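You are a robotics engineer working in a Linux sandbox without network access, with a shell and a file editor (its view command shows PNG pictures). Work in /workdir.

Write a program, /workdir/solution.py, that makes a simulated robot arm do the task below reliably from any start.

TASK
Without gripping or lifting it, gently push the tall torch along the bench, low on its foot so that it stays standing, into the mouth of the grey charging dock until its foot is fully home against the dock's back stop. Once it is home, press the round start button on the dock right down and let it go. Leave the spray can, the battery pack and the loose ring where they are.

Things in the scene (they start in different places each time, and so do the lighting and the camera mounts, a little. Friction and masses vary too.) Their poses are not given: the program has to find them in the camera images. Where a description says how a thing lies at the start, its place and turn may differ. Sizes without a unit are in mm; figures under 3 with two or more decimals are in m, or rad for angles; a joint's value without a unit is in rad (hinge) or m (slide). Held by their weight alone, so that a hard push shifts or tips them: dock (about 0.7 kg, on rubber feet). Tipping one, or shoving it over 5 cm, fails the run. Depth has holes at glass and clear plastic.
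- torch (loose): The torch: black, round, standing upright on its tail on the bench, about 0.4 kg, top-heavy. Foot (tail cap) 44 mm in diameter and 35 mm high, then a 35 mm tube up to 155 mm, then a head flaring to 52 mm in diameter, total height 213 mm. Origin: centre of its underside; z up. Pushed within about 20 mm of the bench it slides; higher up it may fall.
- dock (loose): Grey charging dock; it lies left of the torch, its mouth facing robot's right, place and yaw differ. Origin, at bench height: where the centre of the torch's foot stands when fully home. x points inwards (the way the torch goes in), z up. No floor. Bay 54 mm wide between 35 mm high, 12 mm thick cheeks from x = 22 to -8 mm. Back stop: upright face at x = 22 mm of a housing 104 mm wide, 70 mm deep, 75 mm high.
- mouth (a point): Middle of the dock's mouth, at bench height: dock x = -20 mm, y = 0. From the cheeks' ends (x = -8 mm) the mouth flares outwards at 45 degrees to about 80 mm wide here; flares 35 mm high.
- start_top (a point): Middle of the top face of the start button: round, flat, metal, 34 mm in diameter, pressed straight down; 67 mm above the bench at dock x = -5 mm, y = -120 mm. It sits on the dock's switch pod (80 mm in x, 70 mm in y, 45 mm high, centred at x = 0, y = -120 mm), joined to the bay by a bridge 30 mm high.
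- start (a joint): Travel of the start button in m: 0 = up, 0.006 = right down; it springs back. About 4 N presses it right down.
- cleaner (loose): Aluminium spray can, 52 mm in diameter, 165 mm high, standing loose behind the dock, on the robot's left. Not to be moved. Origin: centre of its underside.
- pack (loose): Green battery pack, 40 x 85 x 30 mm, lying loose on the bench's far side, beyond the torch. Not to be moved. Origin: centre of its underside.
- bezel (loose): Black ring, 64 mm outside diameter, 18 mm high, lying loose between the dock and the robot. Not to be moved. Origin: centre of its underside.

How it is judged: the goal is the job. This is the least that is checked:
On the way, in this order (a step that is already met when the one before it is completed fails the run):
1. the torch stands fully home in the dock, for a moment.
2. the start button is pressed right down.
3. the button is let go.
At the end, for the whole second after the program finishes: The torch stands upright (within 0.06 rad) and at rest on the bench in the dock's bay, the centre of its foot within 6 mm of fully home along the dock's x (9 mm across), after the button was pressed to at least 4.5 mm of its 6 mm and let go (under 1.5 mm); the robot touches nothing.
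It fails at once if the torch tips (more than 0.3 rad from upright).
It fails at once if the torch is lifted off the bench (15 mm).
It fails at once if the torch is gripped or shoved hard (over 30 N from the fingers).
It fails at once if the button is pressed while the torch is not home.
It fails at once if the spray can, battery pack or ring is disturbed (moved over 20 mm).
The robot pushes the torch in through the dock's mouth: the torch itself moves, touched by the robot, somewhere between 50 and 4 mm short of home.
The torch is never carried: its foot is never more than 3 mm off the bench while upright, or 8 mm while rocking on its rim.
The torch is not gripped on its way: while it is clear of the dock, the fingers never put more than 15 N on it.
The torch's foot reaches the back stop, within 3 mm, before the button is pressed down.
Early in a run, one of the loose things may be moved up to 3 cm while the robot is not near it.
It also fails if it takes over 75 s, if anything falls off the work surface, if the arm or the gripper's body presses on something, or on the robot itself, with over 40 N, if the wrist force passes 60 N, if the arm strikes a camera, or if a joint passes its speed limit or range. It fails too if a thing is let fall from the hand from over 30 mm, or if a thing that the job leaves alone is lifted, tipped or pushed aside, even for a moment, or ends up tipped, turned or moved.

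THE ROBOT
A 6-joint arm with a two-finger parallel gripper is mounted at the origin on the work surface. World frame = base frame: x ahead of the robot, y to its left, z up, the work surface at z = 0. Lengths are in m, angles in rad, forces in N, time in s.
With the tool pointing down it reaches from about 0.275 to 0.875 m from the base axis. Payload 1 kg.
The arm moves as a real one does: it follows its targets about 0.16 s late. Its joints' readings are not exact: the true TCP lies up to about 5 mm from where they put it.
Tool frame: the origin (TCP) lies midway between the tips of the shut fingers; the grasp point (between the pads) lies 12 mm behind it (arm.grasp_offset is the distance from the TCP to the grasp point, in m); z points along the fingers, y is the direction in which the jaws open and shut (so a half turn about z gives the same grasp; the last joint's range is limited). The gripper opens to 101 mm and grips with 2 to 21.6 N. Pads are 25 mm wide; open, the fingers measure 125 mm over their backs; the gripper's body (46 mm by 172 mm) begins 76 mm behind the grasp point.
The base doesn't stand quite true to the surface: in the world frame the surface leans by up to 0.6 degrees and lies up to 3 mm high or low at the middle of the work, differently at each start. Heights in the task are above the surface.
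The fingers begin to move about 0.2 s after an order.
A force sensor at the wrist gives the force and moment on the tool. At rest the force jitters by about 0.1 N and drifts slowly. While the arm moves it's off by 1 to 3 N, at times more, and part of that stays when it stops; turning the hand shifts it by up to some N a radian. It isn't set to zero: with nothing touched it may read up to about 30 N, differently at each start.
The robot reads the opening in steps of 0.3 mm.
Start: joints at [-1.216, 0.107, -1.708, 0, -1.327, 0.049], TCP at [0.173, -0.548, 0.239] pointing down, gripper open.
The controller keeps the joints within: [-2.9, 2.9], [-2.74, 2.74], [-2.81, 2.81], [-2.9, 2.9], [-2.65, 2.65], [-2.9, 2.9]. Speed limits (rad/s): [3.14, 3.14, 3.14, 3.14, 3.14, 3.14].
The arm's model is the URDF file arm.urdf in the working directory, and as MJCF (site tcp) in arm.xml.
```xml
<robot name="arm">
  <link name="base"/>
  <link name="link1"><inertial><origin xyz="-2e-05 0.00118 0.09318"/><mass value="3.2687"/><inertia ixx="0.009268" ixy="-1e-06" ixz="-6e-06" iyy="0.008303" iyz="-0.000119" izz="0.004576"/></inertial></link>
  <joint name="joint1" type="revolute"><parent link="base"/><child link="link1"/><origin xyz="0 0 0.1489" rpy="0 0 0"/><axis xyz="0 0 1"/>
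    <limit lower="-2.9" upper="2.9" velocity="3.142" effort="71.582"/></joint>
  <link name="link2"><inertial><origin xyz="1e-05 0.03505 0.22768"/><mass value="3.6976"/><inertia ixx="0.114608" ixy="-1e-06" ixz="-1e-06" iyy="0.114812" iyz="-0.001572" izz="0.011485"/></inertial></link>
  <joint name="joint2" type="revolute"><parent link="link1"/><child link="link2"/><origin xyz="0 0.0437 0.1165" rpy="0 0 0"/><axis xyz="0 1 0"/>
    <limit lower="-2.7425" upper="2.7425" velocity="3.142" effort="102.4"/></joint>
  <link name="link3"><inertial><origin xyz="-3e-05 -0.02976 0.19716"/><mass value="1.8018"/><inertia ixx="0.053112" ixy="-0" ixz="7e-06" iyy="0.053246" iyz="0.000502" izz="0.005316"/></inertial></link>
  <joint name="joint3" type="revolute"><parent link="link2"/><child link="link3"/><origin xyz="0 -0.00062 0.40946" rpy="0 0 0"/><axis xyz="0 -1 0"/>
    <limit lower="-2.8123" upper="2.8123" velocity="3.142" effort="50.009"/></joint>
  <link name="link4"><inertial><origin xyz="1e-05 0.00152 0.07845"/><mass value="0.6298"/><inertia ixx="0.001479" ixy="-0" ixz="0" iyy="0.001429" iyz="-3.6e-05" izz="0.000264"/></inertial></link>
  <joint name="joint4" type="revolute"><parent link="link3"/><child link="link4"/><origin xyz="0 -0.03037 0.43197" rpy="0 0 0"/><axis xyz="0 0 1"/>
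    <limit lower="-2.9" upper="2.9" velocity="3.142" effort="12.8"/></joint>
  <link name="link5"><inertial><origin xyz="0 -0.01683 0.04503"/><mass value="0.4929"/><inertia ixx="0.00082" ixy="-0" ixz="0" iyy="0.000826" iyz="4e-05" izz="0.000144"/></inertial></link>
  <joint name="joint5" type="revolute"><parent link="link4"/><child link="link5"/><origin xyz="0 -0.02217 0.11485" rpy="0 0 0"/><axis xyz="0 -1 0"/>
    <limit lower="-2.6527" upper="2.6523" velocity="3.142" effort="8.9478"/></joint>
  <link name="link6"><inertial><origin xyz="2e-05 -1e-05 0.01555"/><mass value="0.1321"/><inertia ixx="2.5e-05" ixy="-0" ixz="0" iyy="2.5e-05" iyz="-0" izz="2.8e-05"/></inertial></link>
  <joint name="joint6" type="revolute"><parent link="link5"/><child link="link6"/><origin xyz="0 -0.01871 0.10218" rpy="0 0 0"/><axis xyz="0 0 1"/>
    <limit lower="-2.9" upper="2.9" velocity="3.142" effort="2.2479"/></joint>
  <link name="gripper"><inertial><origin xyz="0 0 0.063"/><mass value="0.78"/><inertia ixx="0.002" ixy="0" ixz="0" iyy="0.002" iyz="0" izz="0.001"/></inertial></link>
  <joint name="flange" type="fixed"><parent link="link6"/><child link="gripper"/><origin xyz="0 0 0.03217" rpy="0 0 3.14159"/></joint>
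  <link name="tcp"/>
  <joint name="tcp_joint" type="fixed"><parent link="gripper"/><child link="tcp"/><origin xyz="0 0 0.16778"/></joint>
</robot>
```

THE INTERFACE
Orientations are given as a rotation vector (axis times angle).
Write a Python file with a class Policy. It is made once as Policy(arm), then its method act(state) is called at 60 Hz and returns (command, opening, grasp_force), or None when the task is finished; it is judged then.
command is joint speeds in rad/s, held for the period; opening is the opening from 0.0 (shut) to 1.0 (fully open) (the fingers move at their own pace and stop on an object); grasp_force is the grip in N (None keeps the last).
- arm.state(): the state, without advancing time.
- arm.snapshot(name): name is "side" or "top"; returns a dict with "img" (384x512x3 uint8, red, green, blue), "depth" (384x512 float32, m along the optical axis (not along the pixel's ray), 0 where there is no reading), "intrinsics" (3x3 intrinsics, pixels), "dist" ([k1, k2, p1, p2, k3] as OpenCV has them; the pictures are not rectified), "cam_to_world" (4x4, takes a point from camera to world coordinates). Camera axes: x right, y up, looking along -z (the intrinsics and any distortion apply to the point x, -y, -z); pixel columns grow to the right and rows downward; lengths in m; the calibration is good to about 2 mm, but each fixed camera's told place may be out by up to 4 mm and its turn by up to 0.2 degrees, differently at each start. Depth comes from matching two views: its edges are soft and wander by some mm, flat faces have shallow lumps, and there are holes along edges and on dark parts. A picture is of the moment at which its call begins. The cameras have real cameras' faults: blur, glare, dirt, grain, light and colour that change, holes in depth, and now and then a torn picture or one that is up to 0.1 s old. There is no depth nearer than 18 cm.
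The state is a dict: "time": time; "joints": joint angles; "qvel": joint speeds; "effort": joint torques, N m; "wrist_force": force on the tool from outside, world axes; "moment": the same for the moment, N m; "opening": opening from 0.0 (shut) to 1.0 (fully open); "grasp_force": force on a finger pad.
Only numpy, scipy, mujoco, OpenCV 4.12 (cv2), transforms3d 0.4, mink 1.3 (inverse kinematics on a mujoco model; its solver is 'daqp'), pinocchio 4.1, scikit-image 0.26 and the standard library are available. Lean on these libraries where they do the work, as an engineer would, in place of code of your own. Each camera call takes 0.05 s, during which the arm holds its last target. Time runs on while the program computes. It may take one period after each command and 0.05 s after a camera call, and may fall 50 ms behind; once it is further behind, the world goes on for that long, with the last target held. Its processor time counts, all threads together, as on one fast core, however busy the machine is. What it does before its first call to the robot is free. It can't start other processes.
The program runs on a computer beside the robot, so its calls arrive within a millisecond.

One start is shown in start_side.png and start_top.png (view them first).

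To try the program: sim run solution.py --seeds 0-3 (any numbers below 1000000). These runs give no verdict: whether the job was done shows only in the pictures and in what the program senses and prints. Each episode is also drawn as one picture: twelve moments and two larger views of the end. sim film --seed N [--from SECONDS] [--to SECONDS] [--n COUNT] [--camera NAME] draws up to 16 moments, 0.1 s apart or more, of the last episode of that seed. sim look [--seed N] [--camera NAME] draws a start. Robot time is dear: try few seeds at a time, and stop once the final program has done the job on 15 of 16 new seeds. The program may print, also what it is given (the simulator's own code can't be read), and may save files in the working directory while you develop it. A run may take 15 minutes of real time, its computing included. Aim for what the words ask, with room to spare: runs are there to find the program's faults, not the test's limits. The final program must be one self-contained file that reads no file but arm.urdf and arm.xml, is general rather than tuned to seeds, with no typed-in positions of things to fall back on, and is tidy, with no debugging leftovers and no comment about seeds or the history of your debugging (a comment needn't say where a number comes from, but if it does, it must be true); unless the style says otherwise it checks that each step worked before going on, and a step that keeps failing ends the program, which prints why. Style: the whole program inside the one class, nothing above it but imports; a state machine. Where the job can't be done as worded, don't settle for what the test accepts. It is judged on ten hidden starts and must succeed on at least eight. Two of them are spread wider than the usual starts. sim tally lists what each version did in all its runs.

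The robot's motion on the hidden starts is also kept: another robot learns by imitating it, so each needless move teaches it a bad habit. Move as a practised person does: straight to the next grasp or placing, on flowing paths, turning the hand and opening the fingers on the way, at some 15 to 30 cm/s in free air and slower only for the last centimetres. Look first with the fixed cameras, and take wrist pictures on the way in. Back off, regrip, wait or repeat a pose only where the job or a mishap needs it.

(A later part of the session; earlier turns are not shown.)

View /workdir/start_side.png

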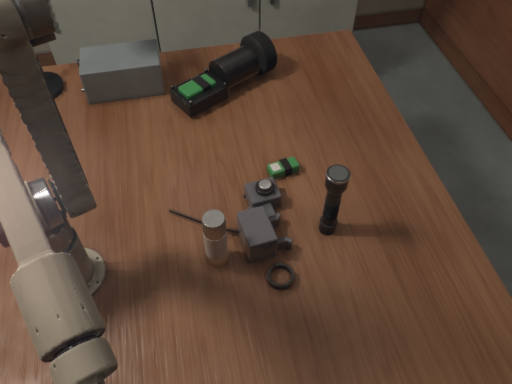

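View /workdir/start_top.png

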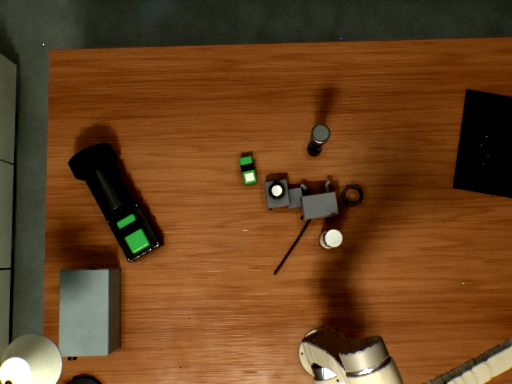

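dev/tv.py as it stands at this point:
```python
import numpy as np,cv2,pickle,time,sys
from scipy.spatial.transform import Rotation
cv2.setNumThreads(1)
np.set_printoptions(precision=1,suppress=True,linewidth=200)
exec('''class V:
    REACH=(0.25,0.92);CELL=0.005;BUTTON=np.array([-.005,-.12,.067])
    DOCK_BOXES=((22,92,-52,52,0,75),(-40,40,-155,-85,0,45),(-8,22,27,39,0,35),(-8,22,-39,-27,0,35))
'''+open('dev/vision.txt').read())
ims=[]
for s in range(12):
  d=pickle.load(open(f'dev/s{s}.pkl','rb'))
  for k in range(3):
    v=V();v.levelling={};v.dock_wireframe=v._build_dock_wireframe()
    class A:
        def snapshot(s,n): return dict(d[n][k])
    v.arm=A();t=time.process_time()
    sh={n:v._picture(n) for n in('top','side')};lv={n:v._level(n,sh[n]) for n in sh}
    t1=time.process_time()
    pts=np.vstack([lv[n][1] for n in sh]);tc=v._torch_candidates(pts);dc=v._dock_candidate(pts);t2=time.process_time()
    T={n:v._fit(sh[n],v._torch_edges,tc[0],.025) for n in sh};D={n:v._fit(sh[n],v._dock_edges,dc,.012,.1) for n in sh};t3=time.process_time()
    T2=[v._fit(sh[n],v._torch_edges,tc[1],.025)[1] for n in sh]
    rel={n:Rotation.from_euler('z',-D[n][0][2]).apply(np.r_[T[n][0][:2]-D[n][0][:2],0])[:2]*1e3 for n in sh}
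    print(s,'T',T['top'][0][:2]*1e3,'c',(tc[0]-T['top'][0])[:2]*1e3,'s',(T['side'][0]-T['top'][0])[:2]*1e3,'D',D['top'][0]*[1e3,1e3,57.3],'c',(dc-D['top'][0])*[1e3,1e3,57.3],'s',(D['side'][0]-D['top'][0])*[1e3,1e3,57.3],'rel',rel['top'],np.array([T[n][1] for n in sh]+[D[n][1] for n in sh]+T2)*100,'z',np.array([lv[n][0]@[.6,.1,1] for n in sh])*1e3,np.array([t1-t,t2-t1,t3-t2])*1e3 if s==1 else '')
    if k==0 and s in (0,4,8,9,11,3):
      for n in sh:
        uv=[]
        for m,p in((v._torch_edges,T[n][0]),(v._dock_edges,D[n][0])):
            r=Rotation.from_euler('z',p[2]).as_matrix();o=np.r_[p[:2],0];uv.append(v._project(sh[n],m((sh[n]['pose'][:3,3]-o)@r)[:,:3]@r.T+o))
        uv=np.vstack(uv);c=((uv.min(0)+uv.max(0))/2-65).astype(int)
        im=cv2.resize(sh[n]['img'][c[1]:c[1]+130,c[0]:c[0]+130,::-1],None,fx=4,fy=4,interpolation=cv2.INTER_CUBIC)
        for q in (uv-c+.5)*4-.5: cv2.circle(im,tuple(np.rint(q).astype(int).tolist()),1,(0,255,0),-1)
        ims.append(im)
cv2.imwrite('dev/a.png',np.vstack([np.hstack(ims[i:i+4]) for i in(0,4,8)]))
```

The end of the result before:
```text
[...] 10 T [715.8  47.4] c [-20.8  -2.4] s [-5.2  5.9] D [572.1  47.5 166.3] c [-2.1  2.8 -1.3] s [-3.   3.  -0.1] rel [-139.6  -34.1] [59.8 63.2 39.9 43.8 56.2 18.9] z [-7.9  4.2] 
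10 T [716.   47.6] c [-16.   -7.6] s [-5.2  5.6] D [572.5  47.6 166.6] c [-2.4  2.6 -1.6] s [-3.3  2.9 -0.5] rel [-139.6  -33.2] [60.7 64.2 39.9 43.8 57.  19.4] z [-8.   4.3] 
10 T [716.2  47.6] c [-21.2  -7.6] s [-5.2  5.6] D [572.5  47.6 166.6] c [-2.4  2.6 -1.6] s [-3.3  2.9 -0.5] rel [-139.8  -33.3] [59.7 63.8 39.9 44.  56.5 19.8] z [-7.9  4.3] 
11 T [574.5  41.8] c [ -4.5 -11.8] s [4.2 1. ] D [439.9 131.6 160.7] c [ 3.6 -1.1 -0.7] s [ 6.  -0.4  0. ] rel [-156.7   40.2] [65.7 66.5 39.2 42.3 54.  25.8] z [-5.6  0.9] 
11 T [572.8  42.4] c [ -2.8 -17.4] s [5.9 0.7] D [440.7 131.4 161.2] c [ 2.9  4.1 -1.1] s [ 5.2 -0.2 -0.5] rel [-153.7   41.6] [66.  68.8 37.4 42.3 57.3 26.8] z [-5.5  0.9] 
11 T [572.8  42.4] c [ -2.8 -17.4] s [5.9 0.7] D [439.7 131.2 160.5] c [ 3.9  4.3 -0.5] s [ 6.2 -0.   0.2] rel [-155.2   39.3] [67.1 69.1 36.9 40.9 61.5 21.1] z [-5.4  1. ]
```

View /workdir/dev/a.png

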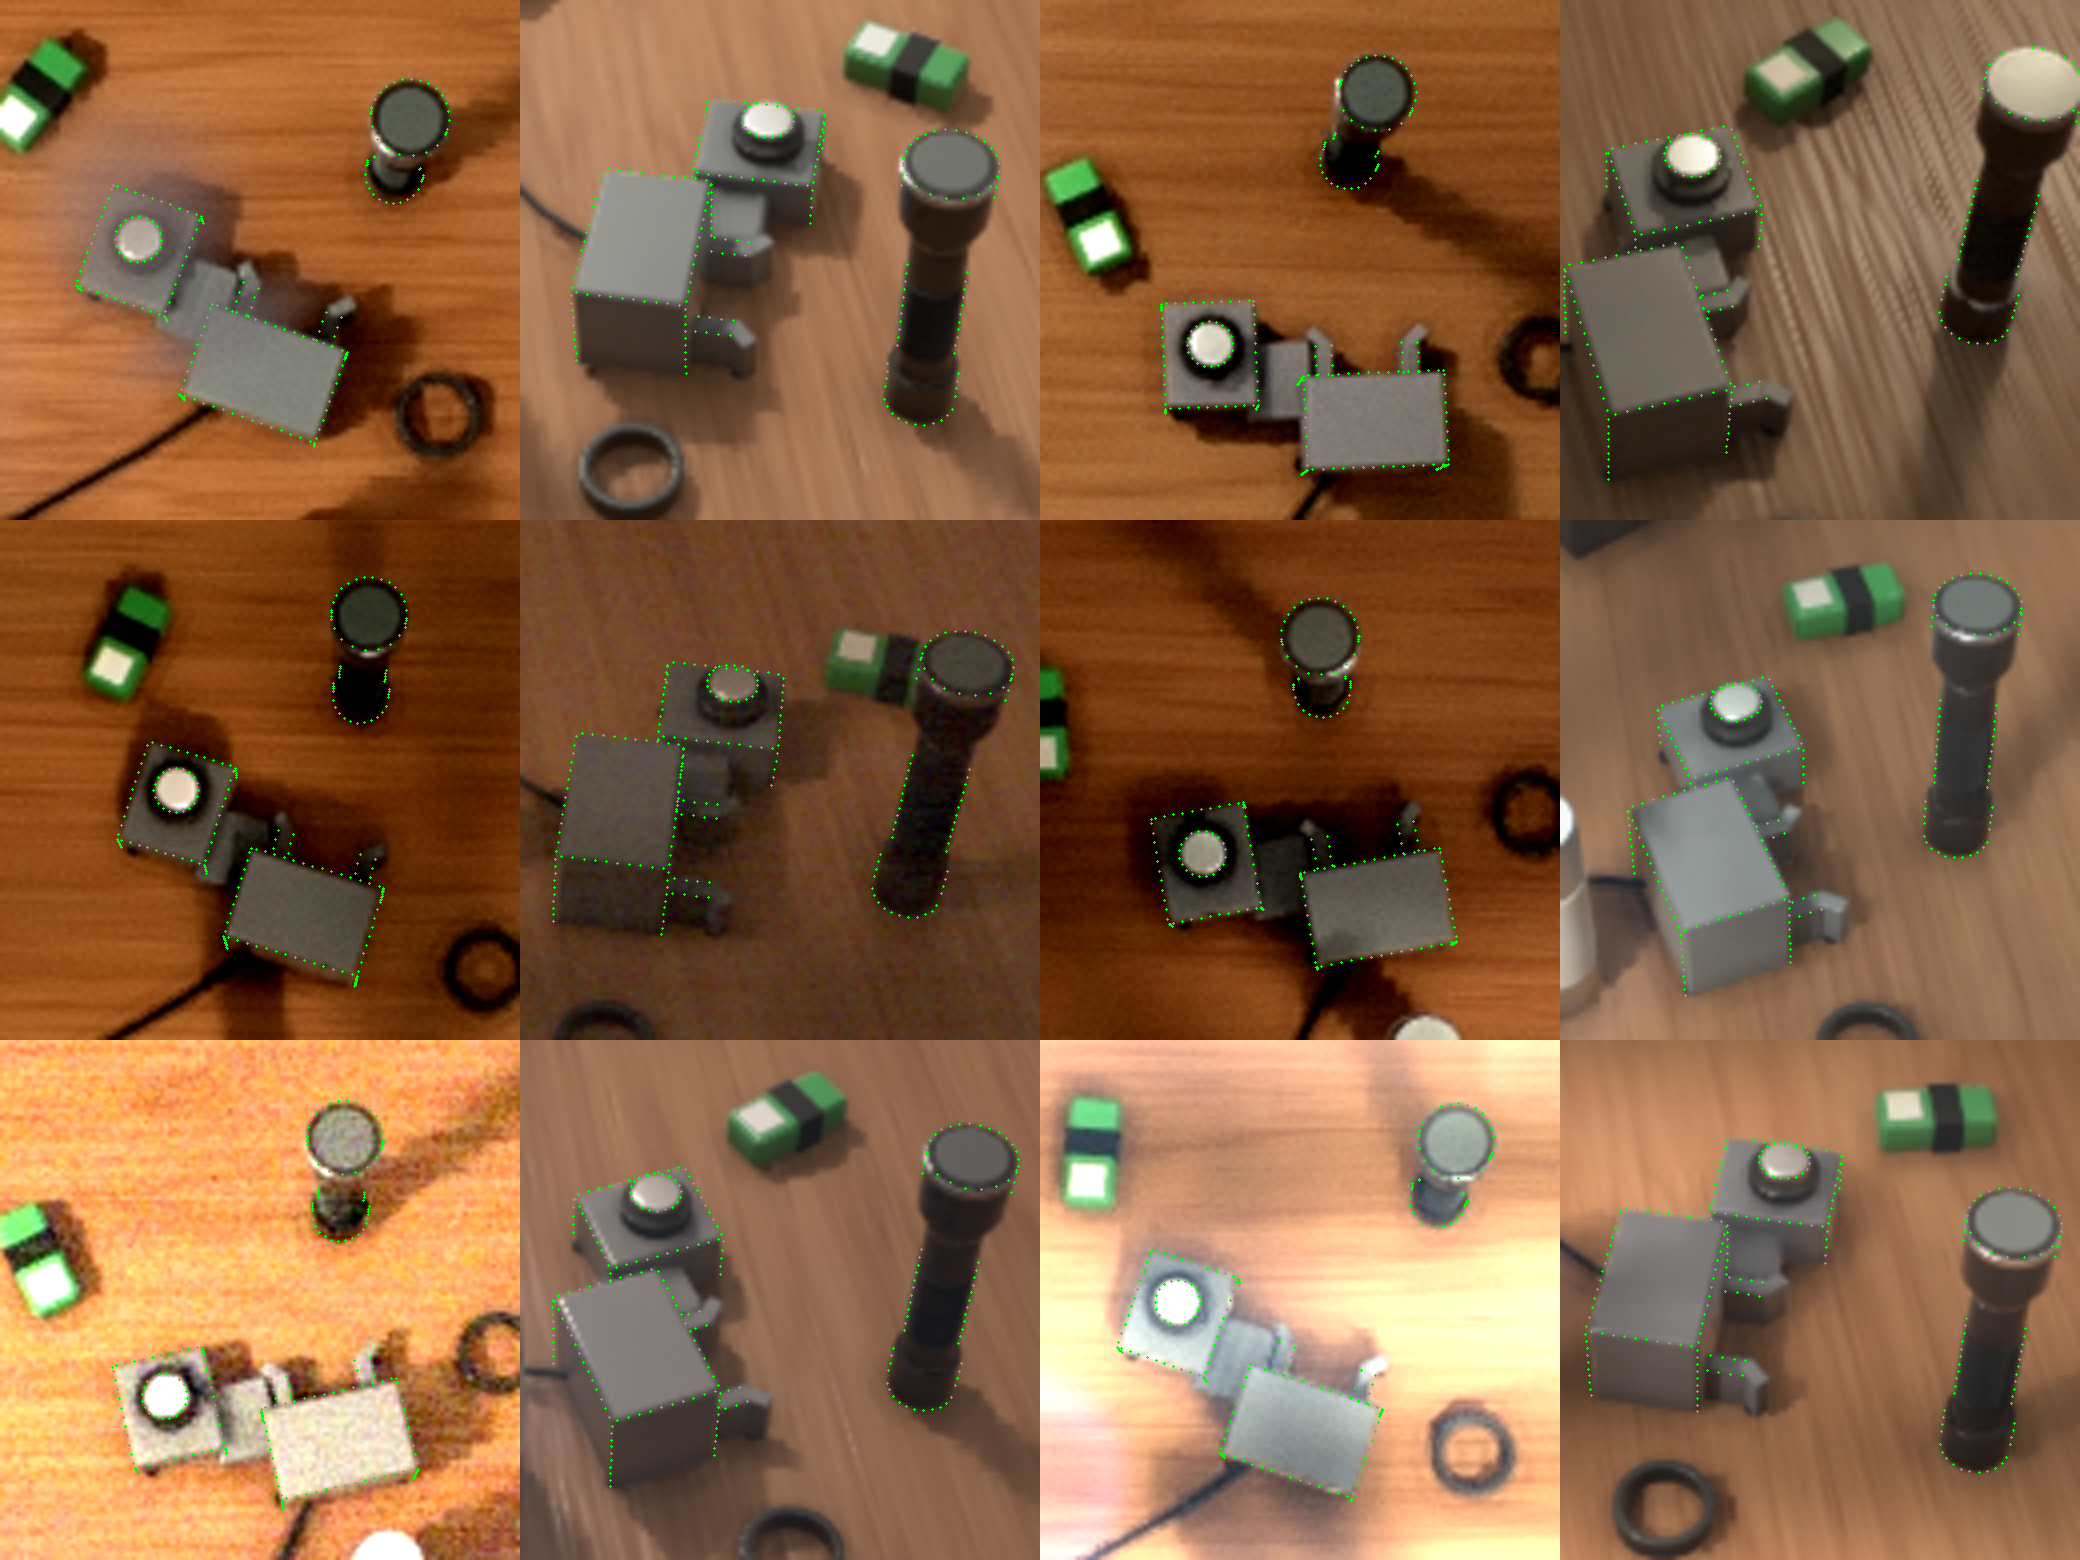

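```bash
cd /workdir; cat > dev/head.txt <<'E'
import os
from collections import deque

import cv2
import mink
import mujoco
import numpy as np
from scipy.interpolate import BSpline
from scipy.spatial.transform import Rotation


class Policy:
    """Push the standing torch into its dock, then press the dock's start button.

    States: look -> approach -> push -> to_button -> press -> release -> done.
    A push that goes wrong leads to regroup and a new approach; repeated trouble leads to failed.

    The slightly open fingertips form a cradle that centres the torch's foot. The hand leans back
    and always turns its thin side to the torch, which keeps its body clear of the torch's head.
    A hand pose is (x, y, z, heading, lean); a thing's pose is (x, y, yaw).
    """

    DT = 1 / 60
    REACH = (0.25, 0.92)            # ring of the bench that is searched
    CELL = 0.005                    # cell of the bird's-eye grids
    MIN_MATCH = {"torch": 0.30, "dock": 0.22}
    MAX_TRIES = 3

    # Dock frame: housing, switch pod and cheeks as (x0, x1, y0, y1, z0, z1) in mm; button top in m.
    DOCK_BOXES = ((22, 92, -52, 52, 0, 75), (-40, 40, -155, -85, 0, 45),
                  (-8, 22, 27, 39, 0, 35), (-8, 22, -39, -27, 0, 35))
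    BUTTON = np.array([-0.005, -0.120, 0.067])
    BUTTON_TRAVEL = 0.006
    FOOT_RADIUS = 0.022

    FULL_OPENING = 0.101
    PAD_WIDTH = 0.025
    HAND_LENGTH = 0.302             # from the TCP to the wrist's bending joint
    WRIST_REACH = 0.925
    GAP = 0.028                     # between the fingertips while pushing
    LEAN = (0.25, 0.35)             # least and usual lean of the hand
    PUSH_HEIGHT = 0.011             # of the TCP; the pads' front corners are about 4 mm higher
    STANDOFF = 0.018                # gap to the torch at the end of the approach
    GATE = -0.035                   # dock x by which the torch is on the bay's centre line
    HOME_TOLERANCE = (0.0025, 0.008)

    FREE_SPEED, MEET_SPEED, PUSH_SPEED, SEAT_SPEED, PRESS_SPEED = 0.29, 0.035, 0.06, 0.013, 0.022
    BENCH_FORCE, SEAT_FORCE, JAM_FORCE, PRESS_FORCE, CRASH_FORCE = 3.5, 2.2, 7.0, 7.5, 25.0

    def __init__(self, arm):
        cv2.setNumThreads(1)
        self.arm = arm
        path = "arm.xml" if os.path.exists("arm.xml") else "/workdir/arm.xml"
        model = mujoco.MjModel.from_xml_path(path)
        self.commanded, self.measured = mink.Configuration(model), mink.Configuration(model)
        self.task = mink.FrameTask("tcp", "site", position_cost=1.0, orientation_cost=0.3)
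        self.limits = [mink.ConfigurationLimit(model, min_distance_from_limits=0.05),
                       mink.VelocityLimit(model, {f"joint{i}": 2.2 for i in range(1, 7)})]
        self.dock_wireframe = self._build_dock_wireframe()
        self.models = {"torch": self._torch_edges, "dock": self._dock_edges}
        self.handlers = {"look": self._look, "approach": self._approach, "push": self._push,
                         "regroup": self._regroup, "to_button": self._to_button,
                         "press": self._press, "release": self._release}

        self.state, self.tick = "look", 0
        self.tries = {"look": 0, "push": 0, "press": 0}
        self.levelling, self.camera_offset, self.things = {}, {}, {}
        self.bias = np.zeros(2)     # where the arm finds things minus where the cameras do
        self.lift = 0.0             # added to the push height when the fingers feel the bench
        self.forces = deque(maxlen=30)
        self.target = None
        self.opening = 1.0

    def act(self, state):
        self.measured.update(state["joints"])
        self.hand = self._hand_pose(self.measured)
        self.forces.append(np.array(state["wrist_force"], float))
        if self.target is None:
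            self.commanded.update(state["joints"])
            self.target = self.hand.copy()
            self.rest_force = self._force(1)

        if np.linalg.norm(self._force(3) - self.rest_force) > self.CRASH_FORCE:
            following = self._fail(f"the hand ran into something during {self.state}")
        else:
            following = self.handlers[self.state]()
        self.tick = self.tick + 1 if following == self.state else 0
        self.state = following
        if self.state in ("done", "failed"):
            return None
        return self._joint_speeds(), self.opening, 5.0

    # ------------------------------------------------------------------- states

    def _look(self):
        """Find the bench, torch and dock with both fixed cameras."""
        self.tries["look"] += 1
        if not self._survey(trust_one_camera=self.tries["look"] >= self.MAX_TRIES):
            if self.tries["look"] >= 2 * self.MAX_TRIES:
                return self._fail("could not find the torch and the dock")
            return "look"
        room = self.WRIST_REACH - np.linalg.norm(self.things["torch"][:2]) - 0.065
        if room < self.HAND_LENGTH * np.sin(self.LEAN[0]) - 0.04:
            return self._fail("the torch is too far away for the hand to get behind it")
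        self.lean = np.clip(np.arcsin(min(room / self.HAND_LENGTH, 1)), *self.LEAN)
        self.opening = self.GAP / self.FULL_OPENING

        ready, torch = self._ready_pose(), self.things["torch"][:2]
        offset = torch - self.target[:2]
        bearing = self._near(np.arctan2(offset[1], offset[0]), ready[3])
        sweep, turn = ready[3] - bearing, ready[3] - self.target[3]
        far = min(0.30, 0.6 * np.linalg.norm(offset))
        self._start_approach([self._orbit(torch, far, bearing + 0.12 * sweep, 0.16, 0.6 * self.lean, ready[3] - 0.9 * turn),
                              self._orbit(torch, 0.11, bearing + 0.55 * sweep, 0.07, self.lean, ready[3] - 0.5 * turn),
                              self._orbit(torch, 0.075, ready[3] - 0.04 * sweep, 0.02, self.lean, ready[3] - 0.04 * turn)])
        self.glances = [0.32, 0.125]
        return "approach"

    def _approach(self):
        """Sweep round behind the torch, following it if it has been moved since the first look."""
        if self.glances and np.linalg.norm(self.hand[:2] - self.things["torch"][:2]) < self.glances[0]:
            self.glances.pop(0)
            if "torch" not in self._glance("top", 0.04):
                self._glance("side", 0.04)
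        self.shift_goal += 0.16 * (self._ready_pose() - self.path[-1] - self.shift_goal)
        self.shift += 0.16 * (self.shift_goal - self.shift)
        arrived = self._follow()
        self.target += self.shift
        self._keep_off_bench()
        if not arrived:
            return "approach"
        self.cradle = self._cradle(self.target)
        self.speed, self.travel, self.next_glance = self.MEET_SPEED, 0.0, self.STANDOFF + 0.022
        self.slips, self.slide_forces, self.misses = [], deque(maxlen=40), 0
        self.turn_rate = 0.0
        return "push"

    def _push(self):
        """Slide the torch onto the bay's centre line and in, until the back stop is felt."""
        held = self._cradle(self.hand)
        reached = self._in_dock(held - self.bias)[0]
        if self.travel > self.next_glance and reached < -0.028:
            self.next_glance = self.travel + 0.024
            if not self._check_cradle(held):
                return "regroup"
        self._keep_off_bench()

        yaw = self._near(self.things["dock"][2], self.target[3])
        resistance = -self._force(3)[:2] @ self._unit(yaw)
        rise = resistance - np.median(self.slide_forces or [resistance])
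        x, y = self._in_dock(self.cradle - self.bias)
        if reached < -0.006 or len(self.slide_forces) < 10:
            self.slide_forces.append(resistance)
            if rise > self.JAM_FORCE:
                return "regroup"
        elif rise > self.SEAT_FORCE or x > 0.008:
            self._start_to_button()
            return "to_button"

        limit = self.MEET_SPEED if self.travel < self.STANDOFF + 0.012 else self.PUSH_SPEED
        braking = np.sqrt(self.SEAT_SPEED ** 2 + 0.16 * max(-0.007 - x, 0))
        self.speed = min(self.speed + 0.12 * self.DT, limit, braking)
        course, heading = self._steer(x, y)
        self.cradle = self.cradle + self.speed * self.DT * self._unit(yaw + course)
        self.travel += self.speed * self.DT
        self.turn_rate += 0.25 * (np.clip(5 * (yaw + heading - self.target[3]), -0.5, 0.5) - self.turn_rate)
        self.target = self._behind(self.cradle, self.target[3] + self.turn_rate * self.DT)
        return "push"

    def _regroup(self):
        """After a push that went wrong: back off, look again and line up anew."""
        if self.tick == 0:
            self.tries["push"] += 1
            self._plan([self.hand, self._backed(self.hand, 0.03)], 0.0, 0.0)
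        if not self._follow():
            return "regroup"
        if self.tries["push"] >= self.MAX_TRIES:
            return self._fail("the torch did not go home in the dock")
        if not any("torch" in self._glance(name, 0.04) for name in ("side", "side", "top")):
            return self._fail("lost sight of the torch")
        self.opening = self.GAP / self.FULL_OPENING
        self._start_approach([self._backed(self._ready_pose(), 0.02)])
        self.glances = []
        return "approach"

    def _to_button(self):
        """Draw back and swing round the torch to the button, checking on the way that it is home."""
        arrived = self._follow()
        if self.tick == 12:
            self.opening = 0.0
        if self.home is None and self.tick >= 24 and self.tick % 12 == 0:
            self.home = self._torch_is_home("side" if self.tick % 36 else "top")
        if self.home is False:
            return "regroup"
        if not arrived:
            return "to_button"
        if self.home is None:
            return self._fail("could not see whether the torch is home")
        return "press"

    def _press(self):
        """Go straight down until the button bottoms out."""
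        if self.tick == 0:
            self.tries["press"] += 1
            self.stroke = []
        bottom = self.bench(self.target) + self.BUTTON[2] - self.BUTTON_TRAVEL
        if self.tick == 0 or self.hand[2] > bottom + self.BUTTON_TRAVEL + 0.010:
            self.free_force = self._force(12)
        load = (self._force(3) - self.free_force)[2]
        self.stroke.append((self.hand[2], load))
        if load < self.PRESS_FORCE and self.target[2] > bottom - 0.016:
            self.target[2] -= self.PRESS_SPEED * self.DT
            return "press"
        # A spring's give before the hard stop tells the button from the pod around it.
        untouched = [z for z, force in self.stroke if force < 1.0]
        give = min(untouched, default=self.hand[2]) - self.hand[2]
        self.pressed = load >= self.PRESS_FORCE and give > 0.002 and abs(self.hand[2] - bottom) < 0.011
        self._plan([self.target, self.target + [0, 0, 0.045, 0, 0]], 0.0, 0.0)
        self.path = np.vstack([np.tile(self.target, (6, 1)), self.path, np.tile(self.path[-1], (12, 1))])
        return "release"

    def _release(self):
        """Lift off the button and check the result."""
        if not self._follow():
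            return "release"
        if not any(self._torch_is_home(name) for name in ("side", "side", "top")):
            return self._fail("the torch is not seen at home after the press")
        if self.pressed:
            print("Done: the torch is home, and the start button was pressed and let go.")
            return "done"
        if self.tries["press"] >= self.MAX_TRIES:
            return self._fail("the start button did not go right down")
        over = self._over_button()
        self._plan([self.target, over + [0, 0, 0.015, 0, 0], over], 0.0, self.PRESS_SPEED)
        return "to_button"

    @staticmethod
    def _fail(reason):
        print(f"Stopped: {reason}.")
        return "failed"

    # --------------------------------------------------------- the states' steps

    def _start_approach(self, via):
        self._plan([self.target, *via, self._ready_pose()], 0.0, self.MEET_SPEED)
        self.shift_goal, self.shift = np.zeros(5), np.zeros(5)
        self.free_force = self._force(15)

    def _start_to_button(self):
        """The hand stands at the back stop, which also tells how deep the dock lies for the arm."""
        dock, yaw = self.things["dock"], self.target[3]
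        self.bias = self.bias + self._in_dock(self._cradle(self.hand) - self.bias)[0] * self._unit(dock[2])
        centre, over = dock[:2] + self.bias, self._over_button()
        self._plan([self.hand,
                    self._orbit(centre, 0.058, yaw, 0.02, self.lean),
                    self._orbit(centre, 0.085, yaw + 0.25 * (over[3] - yaw), 0.09, 0.8 * self.lean),
                    self._orbit(centre, 0.118, yaw + 0.9 * (over[3] - yaw), 0.125, 0.0),
                    over + [0, 0, 0.015, 0, 0], over], 0.02, self.PRESS_SPEED)
        self.target = self.path[0].copy()
        self.home = None

    def _steer(self, x, y):
        """Course of a torch at (x, y) in the dock's frame, and the hand's heading, both from the dock's x."""
        course = np.clip(np.arctan2(-1.3 * y, max(self.GATE - x, 0.018)), -0.85, 0.85)
        return course, 0.6 * course * np.clip((self.GATE - x) / 0.04, 0, 1)

    def _check_cradle(self, held):
        """See that the torch is travelling in the cradle, and learn the arm's offset from the cameras."""
        self.things["torch"][:2] = held - self.bias
        if "torch" not in self._glance("side", 0.025):
            self.misses += 1
            return self.misses < 3
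        slip = held - self.things["torch"][:2]
        if np.linalg.norm(slip) > 0.022:
            self.misses += 1
            return self.misses < 2
        self.misses = 0
        self.slips.append(slip)
        self.bias = np.median(self.slips[-3:], axis=0)
        return True

    def _keep_off_bench(self):
        """Raise the fingers a little if they are felt to rub on the bench."""
        if self.hand[2] - self.bench(self.hand) > self.PUSH_HEIGHT + 0.012:
            self.free_force = self._force(15)
        elif (self._force(6) - self.free_force)[2] > self.BENCH_FORCE:
            self.lift = min(self.lift + 0.0002, 0.007)

    def _torch_is_home(self, name):
        """True or False, or None if this picture does not show it."""
        self.things["torch"][:2] = self.things["dock"][:2]
        if "torch" not in self._glance(name, 0.012):
            return None
        x, y = self._in_dock(self.things["torch"][:2])
        return bool(x > -self.HOME_TOLERANCE[0] and abs(y) < self.HOME_TOLERANCE[1])

    def _force(self, samples):
        return np.mean(list(self.forces)[-samples:], axis=0)

    # ----------------------------------------------------------------- geometry

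    @staticmethod
    def _unit(angle):
        return np.array([np.cos(angle), np.sin(angle)])

    @staticmethod
    def _near(angle, reference):
        """The angle, by whole turns brought nearest to the reference."""
        return reference + (angle - reference + np.pi) % (2 * np.pi) - np.pi

    def _in_dock(self, xy):
        dock = self.things["dock"]
        return np.array([self._unit(dock[2]), self._unit(dock[2] + np.pi / 2)]) @ (xy - dock[:2])

    def bench(self, xy):
        return self.plane @ [xy[0], xy[1], 1]

    def _cradle_depth(self):
        """From the TCP to the centre of a foot that touches both pads' front corners."""
        return self.PAD_WIDTH / 2 * np.cos(self.lean) + np.sqrt(self.FOOT_RADIUS ** 2 - (self.GAP / 2) ** 2)

    def _cradle(self, hand):
        return hand[:2] + self._cradle_depth() * self._unit(hand[3])

    def _orbit(self, centre, distance, bearing, height, lean, heading=None):
        """Hand pose from which centre lies at a distance and bearing; the hand faces it unless told otherwise."""
        xy = centre - distance * self._unit(bearing)
        return np.r_[xy, self.bench(xy) + height, bearing if heading is None else heading, lean]

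    def _behind(self, cradle, heading):
        return self._orbit(cradle, self._cradle_depth(), heading, self.PUSH_HEIGHT + self.lift, self.lean)

    def _backed(self, hand, distance):
        return hand + np.r_[-distance * self._unit(hand[3]), distance / 4, 0, 0]

    def _ready_pose(self):
        """Hand pose just behind the torch, from which the push begins."""
        torch, yaw = self.things["torch"][:2], self._near(self.things["dock"][2], self.target[3])
        course, heading = self._steer(*self._in_dock(torch))
        return self._behind(torch + self.bias - self.STANDOFF * self._unit(yaw + course), yaw + heading)

    def _over_button(self):
        dock = self.things["dock"]
        bearing = self._near(dock[2] + np.arctan2(-self.BUTTON[1], -self.BUTTON[0]), self.target[3])
        return self._orbit(dock[:2] + self.bias, np.hypot(*self.BUTTON[:2]), bearing, self.BUTTON[2] + 0.012, 0.0)

    # ------------------------------------------------------------------- motion

    @staticmethod
    def _hand_pose(configuration):
        tcp = configuration.get_transform_frame_to_world("tcp", "site").as_matrix()
        heading = np.arctan2(-tcp[1, 0], -tcp[0, 0]) % (2 * np.pi)
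        return np.r_[tcp[:3, 3], heading, np.arcsin(-tcp[2, 0])]

    def _joint_speeds(self):
        turn = Rotation.from_euler("ZY", [self.target[3], np.pi - self.target[4]]).as_matrix()
        self.task.set_target(mink.SE3.from_rotation_and_translation(mink.SO3.from_matrix(turn), self.target[:3]))
        speeds = mink.solve_ik(self.commanded, [self.task], self.DT, "daqp", damping=1e-4, limits=self.limits)
        self.commanded.integrate_inplace(speeds, self.DT)
        return speeds

    def _plan(self, poses, first_speed, last_speed):
        """Lay a smooth path from the first pose to the last, rounding those between; one pose a period."""
        poses = np.array(poses)
        poses[:, 3] = self._near(poses[0, 3], self.target[3]) + np.unwrap(poses[:, 3]) - poses[0, 3]
        degree = min(3, len(poses) - 1)
        knots = np.r_[[0] * degree, np.linspace(0, 1, len(poses) - degree + 1), [1] * degree]
        spline, u = BSpline(knots, poses, degree), np.linspace(0, 1, 200)
        points, rate = spline(u), spline(u, 1)
        pace = np.linalg.norm(rate[:, :3], axis=1) + 1e-6
        bend = np.linalg.norm(np.cross(rate[:, :3], np.gradient(rate[:, :3], u, axis=0)), axis=1) / pace ** 3
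        speed = np.minimum(np.sqrt(0.6 / (bend + 1e-6)), 1.5 * pace / (np.abs(rate[:, 3:]).max(1) + 1e-6))
        speed = speed.clip(0.01, self.FREE_SPEED)
        speed[0], speed[-1] = first_speed, last_speed
        steps = np.linalg.norm(np.diff(points[:, :3], axis=0), axis=1)
        for i, step in enumerate(steps):
            speed[i + 1] = min(speed[i + 1], np.sqrt(speed[i] ** 2 + 2 * 0.6 * step))
        for i, step in reversed(list(enumerate(steps))):
            speed[i] = min(speed[i], np.sqrt(speed[i + 1] ** 2 + 2 * 0.3 * step))
        times = np.r_[0, np.cumsum(2 * steps / (speed[1:] + speed[:-1] + 1e-9))]
        self.path = spline(np.interp(np.linspace(0, times[-1], int(times[-1] / self.DT) + 2), times, u))
        self.path_step = 0

    def _follow(self):
        """Aim at the path's next pose; True at its end."""
        self.path_step = min(self.path_step + 1, len(self.path) - 1)
        self.target = self.path[self.path_step].copy()
        return self.path_step == len(self.path) - 1

    # ------------------------------------------------------------ finding things

    def _survey(self, trust_one_camera):
        """Search the whole work area. Each camera is registered to the mean of the two."""
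        shots = {name: self._picture(name) for name in ("top", "side")}
        planes, clouds = zip(*(self._level(name, shot) for name, shot in shots.items()))
        if any(plane is None for plane in planes):
            return False
        points = np.vstack(clouds)
        for thing, guesses, span, turn in (("torch", self._torch_candidates(points), 0.04, 0.0),
                                           ("dock", self._dock_candidates(points), 0.015, 0.1)):
            options = [{name: self._fit(shot, self.models[thing], guess, span, turn) for name, shot in shots.items()}
                       for guess in guesses]
            if not options:
                return False
            fits = max(options, key=lambda option: option["top"][1] + 2 * option["side"][1])
            good = {name: pose for name, (pose, match) in fits.items() if match > self.MIN_MATCH[thing]}
            apart = fits["top"][0] - fits["side"][0]
            if len(good) < 2 or np.linalg.norm(apart[:2]) > 0.02 or abs(apart[2]) > 0.06:
                if not (good and trust_one_camera):
                    return False
                best = max(good, key=lambda name: fits[name][1])
                good = {best: good[best]}
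            self.things[thing] = np.mean(list(good.values()), axis=0)
            for name in shots:
                self.camera_offset[name, thing] = self.things[thing] - good.get(name, self.things[thing])

        # The cameras' heights err by more than the bench's can, so their reading counts only in part.
        middle = self.things["dock"][:2]
        slope = (planes[0][:2] + planes[1][:2]) / 2
        height = np.clip((0.2 * planes[0] + 0.4 * planes[1]) @ np.r_[middle, 1], -0.003, 0.003)
        self.plane = np.r_[slope, height - slope @ middle]
        return True

    def _glance(self, name, span):
        """Update the torch and dock from one picture; return those that were clearly seen."""
        shot, seen = self._picture(name), []
        for thing, turn in (("torch", 0.0), ("dock", 0.06)):
            offset = self.camera_offset[name, thing]
            pose, match = self._fit(shot, self.models[thing], self.things[thing] - offset, span, turn)
            if match > self.MIN_MATCH[thing]:
                self.things[thing] = pose + offset
                seen.append(thing)
        return seen

E
python - <<'E'
v=open('dev/vision.txt').read()
v=v.replace('def _dock_candidate(','def _dock_candidates(').replace('best, pose = 0.0, None','best, poses = 0.0, []').replace('best, pose = score[i, j], np.r_[centre + shifts[j] - turns[i] @ middle, yaws[i]]\n        return pose','best, poses = score[i, j], [np.r_[centre + shifts[j] - turns[i] @ middle, yaws[i]]]\n        return poses')
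s=open('dev/head.txt').read()+v
s=s.replace('self.bench(','self._bench(').replace('def bench(','def _bench(')
s=s.replace('import os\n','').replace('''        path = "arm.xml" if os.path.exists("arm.xml") else "/workdir/arm.xml"
        model = mujoco.MjModel.from_xml_path(path)''','''        model = mujoco.MjModel.from_xml_path("arm.xml")''')
open('solution.py','w').write(s)
E
cat > dev/tail.txt <<'E'

import pickle as _pk, time as _tm
_Base=Policy
class Policy(_Base):
    def __init__(s,arm):
        super().__init__(arm); s.L=[]; s.S=[]; s.t=0; s.ev=[]
    def _picture(s,n):
        sh=super()._picture(n); sh['name']=n; sh['t']=s.t; sh['fits']=[]; sh['hand']=s.hand.copy(); s.S.append(sh); return sh
    def _fit(s,sh,m,p,span,turn=0.):
        r=super()._fit(sh,m,p,span,turn); sh['fits'].append((m.__name__,np.array(p),r[0].copy(),r[1])); return r
    def _glance(s,n,span):
        r=super()._glance(n,span); f=s.S[-1]['fits']
        print('  %.2f %s %s'%(s.t,s.state,n),' | '.join('%.2f d%s'%(x[3],np.round((x[2]-x[1])*1e3,1)) for x in f),'rel',np.round(s._in_dock(s.things['torch'][:2])*1e3,1),'bias',np.round(s.bias*1e3,1))
        return r
    def act(s,st):
        s.t=st['time']; old=s.state; r=super().act(st)
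        s.L.append(np.r_[s.t,list(s.handlers).index(old),s.target,s.hand,st['wrist_force'],st['opening'],st['joints']])
        if s.state!=old:
            x=''
            if old=='look' and s.state!='failed': x='torch %s dock %s lean %.2f tries %d'%(np.round(s.things['torch'][:2],3),np.round(s.things['dock'],3),s.lean,s.tries['look'])
            if old=='push': x='bias %s lift %.1f rise %.1f'%(np.round(s.bias*1e3,1),s.lift*1e3,-s._force(3)[:2]@s._unit(s.things['dock'][2])-np.median(s.slide_forces))
            if old=='press': x='bottom %.1f give %.1f %s'%((s.hand[2]-s._bench(s.hand)-.061)*1e3,1e3*(min([z for z,f in s.stroke if f<1],default=0)-s.hand[2]),s.pressed)
            print('%.2f %s->%s'%(s.t,old,s.state),x)
        if r is None: _pk.dump((np.array(s.L),s.S,s.things),open('dev/r_last.pkl','wb'))
        return r
E
cat > dev/go.sh <<'E'
cd /workdir; cat solution.py dev/tail.txt > dev/logged.py
for s in "$@"; do sim run dev/logged.py --seeds $s; mv dev/r_last.pkl dev/r$s.pkl; done
E
cat > dev/off.py <<'E'
# kinematic dry run with clearance check, no simulator
import numpy as np,sys,mujoco
sys.path.insert(0,'.')
from solution import Policy
from scipy.spatial.transform import Rotation as R
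np.set_printoptions(precision=3,suppress=True,linewidth=200)
rng=np.random.default_rng(0)
box=np.array([[x,y,z] for x in(-.023,.023) for y in np.linspace(-.086,.086,19) for z in np.linspace(-.088,-.16,4)]+[[0,y,z] for y in(-.086,.086) for z in(-.088,-.16)])
def run(dock,rel):
    p=Policy(None);u=p._unit
    torch=dock[:2]+rel[0]*u(dock[2])+rel[1]*u(dock[2]+np.pi/2)
    can=dock[:2]+.18*u(dock[2])+rng.uniform(-.06,.06)*u(dock[2]+np.pi/2)
    def survey(trust_one_camera): p.things={'torch':np.r_[torch,0],'dock':dock.copy()};p.plane=np.zeros(3);return True
    def glance(n,s): p.things['torch']=np.r_[torch,0];return['torch','dock']
    p._survey=survey;p._glance=glance
    q=np.array([-1.216,0.107,-1.708,0,-1.327,0.049]);f=np.zeros(3);m={};T={};vmax=0;err=0
    for i in range(2000):
        r=p.act(dict(joints=q,wrist_force=f))
        if r is None:break
        q=p.commanded.q.copy();h=p._hand_pose(p.commanded);vmax=max(vmax,abs(r[0]).max());err=max(err,np.linalg.norm(h[:3]-p.target[:3]))
        f=np.zeros(3);T[p.state]=T.get(p.state,0)+1/60
        if p.state=='push' and p.travel>p.STANDOFF:
            torch=p._cradle(h);x=p._in_dock(torch)
            if x[0]<-.025: m['y25']=abs(x[1])
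            if x[0]>0: f[:2]=-x[0]*3000*u(dock[2]);torch=dock[:2]
        if p.state=='press': f[2]=np.clip((.067-h[2])/.006*4,0,4)+max(.061-h[2],0)*2500
        M=p.commanded.get_transform_frame_to_world('tcp','site').as_matrix();d=p.commanded.data
        P=box@M[:3,:3].T+M[:3,3]
        L=np.vstack([np.linspace(d.xpos[3],d.xpos[4],12),np.linspace(d.xpos[4],d.xpos[5],5),np.linspace(d.xpos[5],d.xpos[7],6)])
        F=np.array([[x,y,z] for x in(-.0125,.0125) for y in(-.026,.026) for z in(0,-.04,-.08)])@M[:3,:3].T+M[:3,3]
        def cyl(P,c,r,z0,z1): return np.hypot(np.maximum(np.linalg.norm(P[:,:2]-c,axis=1)-r,0),np.maximum(np.maximum(P[:,2]-z1,z0-P[:,2]),0)).min()
        def tor(P): return min(cyl(P,torch,.0175,0,.155),cyl(P,torch,.026,.16,.213))
        Q=np.vstack([P,F]);l=np.c_[[p._in_dock(a[:2]) for a in F],F[:,2]]
        B=np.array(p.DOCK_BOXES[:2]+((-22,12,-137,-103,0,67),))*1e-3
        dk=np.linalg.norm(np.maximum(np.maximum(B[:,0::2]-l[:,None],l[:,None]-B[:,1::2]),0),axis=-1)
        c=dict(body=tor(P),arm=tor(L)-.045,can=min(cyl(Q,can,.026,0,.165),cyl(L,can,.026,0,.165)-.045),dock=dk[:,:2].min())
        if p.state=='approach': c['fing']=cyl(F,torch,.022,0,.035)
        for k in c:m[k]=min(m.get(k,9),c[k])
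    print(p.state,dock,rel,'r%.2f'%np.linalg.norm(dock[:2]+rel[0]*u(dock[2])),{k:int(v*1e3) for k,v in m.items()},'v%.1f e%.1f'%(vmax,err*1e3),np.array(list(T.values())).round(1))
for i in range(24):
    run(np.array([rng.uniform(.40,.62),rng.uniform(-.08,.3),np.pi+rng.uniform(-.55,.55)]),np.array([rng.uniform(-.18,-.09),rng.uniform(-.07,.07)]))
run(np.array([.55,.1,1.57]),np.array([-.14,.03]))
E
python dev/off.py | grep -v Done
```

```text
done [0.54  0.023 2.637] [-0.179  0.044] r0.70 {'body': 18, 'arm': 14, 'can': 152, 'dock': 14, 'fing': 20, 'y25': 0} v1.3 e0.0 [3.2 4.5 1.6 0.9 1. ]
done [0.533 0.197 3.19 ] [-0.096  0.044] r0.66 {'body': 18, 'arm': 14, 'can': 79, 'dock': 14, 'fing': 18, 'y25': 1} v1.4 e0.0 [3.7 3.3 1.6 0.9 1. ]
done [ 0.589 -0.067  3.394] [-0.164  0.051] r0.75 {'body': 16, 'arm': 10, 'can': 117, 'dock': 14, 'fing': 19, 'y25': 0} v1.6 e0.0 [3.6 4.3 1.6 0.9 1. ]
done [0.466 0.081 2.623] [-0.169  0.024] r0.61 {'body': 18, 'arm': 14, 'can': 127, 'dock': 14, 'fing': 21, 'y25': 0} v1.3 e0.0 [3.2 4.3 1.6 0.9 1. ]
done [0.535 0.066 3.689] [-0.092  0.026] r0.62 {'body': 18, 'arm': 14, 'can': 127, 'dock': 14, 'fing': 19, 'y25': 0} v1.7 e0.0 [3.7 3.1 1.6 0.9 1. ]
done [0.551 0.068 2.74 ] [-0.115  0.004] r0.66 {'body': 18, 'arm': 14, 'can': 98, 'dock': 14, 'fing': 21, 'y25': 0} v1.4 e0.0 [3.4 3.3 1.6 0.9 1. ]
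done [0.507 0.258 3.619] [-0.148  0.01 ] r0.72 {'body': 18, 'arm': 14, 'can': 99, 'dock': 14, 'fing': 21, 'y25': 0} v1.5 e0.0 [4.4 3.9 1.6 0.9 1. ]
done [0.531 0.048 3.022] [-0.1   -0.038] r0.63 {'body': 18, 'arm': 14, 'can': 124, 'dock': 14, 'fing': 19, 'y25': 0} v1.4 e0.0 [3.7 3.3 1.6 0.9 1. ]
done [0.418 0.236 3.457] [-0.158  0.053] r0.64 {'body': 18, 'arm': 14, 'can': 82, 'dock': 14, 'fing': 19, 'y25': 0} v1.4 e0.0 [4.  4.3 1.6 0.9 1. ]
done [ 0.474 -0.023  3.087] [-0.108 -0.038] r0.58 {'body': 18, 'arm': 14, 'can': 81, 'dock': 14, 'fing': 19, 'y25': 0} v1.5 e0.0 [3.4 3.4 1.6 0.9 1. ]
done [ 0.489 -0.005  2.691] [-0.128 -0.028] r0.61 {'body': 18, 'arm': 14, 'can': 129, 'dock': 14, 'fing': 20, 'y25': 0} v1.4 e0.0 [3.3 3.6 1.6 0.9 1. ]
done [0.444 0.278 2.993] [-0.171  0.018] r0.66 {'body': 18, 'arm': 14, 'can': 154, 'dock': 14, 'fing': 21, 'y25': 0} v1.3 e0.0 [3.9 4.3 1.6 0.9 1. ]
done [0.497 0.283 3.141] [-0.142  0.017] r0.70 {'body': 18, 'arm': 14, 'can': 161, 'dock': 14, 'fing': 21, 'y25': 0} v1.4 e0.0 [4.1 3.8 1.6 0.9 1. ]
done [0.609 0.095 3.425] [-0.135  0.004] r0.75 {'body': 18, 'arm': 14, 'can': 140, 'dock': 14, 'fing': 21, 'y25': 0} v1.6 e0.0 [4.  3.7 1.6 0.9 1. ]
done [0.491 0.199 3.374] [-0.096 -0.054] r0.63 {'body': 18, 'arm': 14, 'can': 134, 'dock': 14, 'fing': 17, 'y25': 1} v1.5 e0.0 [4.2 3.4 1.6 0.9 1. ]
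done [0.604 0.288 2.608] [-0.102  0.067] r0.73 {'body': 18, 'arm': 14, 'can': 157, 'dock': 14, 'fing': 17, 'y25': 1} v1.3 e0.0 [3.7 3.6 1.6 0.9 1. ]
done [0.433 0.29  3.571] [-0.106 -0.003] r0.63 {'body': 18, 'arm': 14, 'can': 92, 'dock': 14, 'fing': 21, 'y25': 0} v1.4 e0.0 [4.3 3.2 1.6 0.9 1. ]
done [0.576 0.271 2.884] [-0.131 -0.008] r0.74 {'body': 18, 'arm': 14, 'can': 154, 'dock': 14, 'fing': 21, 'y25': 0} v1.3 e0.0 [4.2 3.6 1.6 0.9 1. ]
done [0.409 0.198 3.267] [-0.177  0.031] r0.63 {'body': 18, 'arm': 14, 'can': 79, 'dock': 14, 'fing': 20, 'y25': 0} v1.4 e0.0 [3.8 4.4 1.6 0.9 1. ]
done [0.567 0.115 3.614] [-0.174  0.048] r0.75 {'body': 17, 'arm': 12, 'can': 82, 'dock': 14, 'fing': 20, 'y25': 0} v1.6 e0.0 [4.1 4.5 1.6 0.9 1. ]
done [0.476 0.084 3.654] [-0.129 -0.034] r0.61 {'body': 18, 'arm': 14, 'can': 93, 'dock': 14, 'fing': 20, 'y25': 0} v1.6 e0.0 [3.9 3.7 1.6 0.9 1. ]
done [0.595 0.006 2.729] [-0.154  0.012] r0.74 {'body': 18, 'arm': 14, 'can': 118, 'dock': 14, 'fing': 21, 'y25': 0} v1.4 e0.0 [3.4 4.  1.6 0.9 1. ]
done [0.578 0.133 2.909] [-0.143  0.045] r0.72 {'body': 18, 'arm': 14, 'can': 125, 'dock': 14, 'fing': 19, 'y25': 0} v1.4 e0.0 [3.6 4.  1.6 0.9 1. ]
done [0.611 0.06  3.199] [-0.127  0.049] r0.74 {'body': 18, 'arm': 14, 'can': 87, 'dock': 14, 'fing': 19, 'y25': 0} v1.5 e0.0 [3.7 3.7 1.6 0.9 1. ]
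done [0.55 0.1  1.57] [-0.14  0.03] r0.55 {'body': 18, 'arm': 14, 'can': 105, 'dock': 14, 'fing': 20, 'y25': 0} v1.2 e0.0 [2.8 3.8 1.6 0.9 1. ]
```

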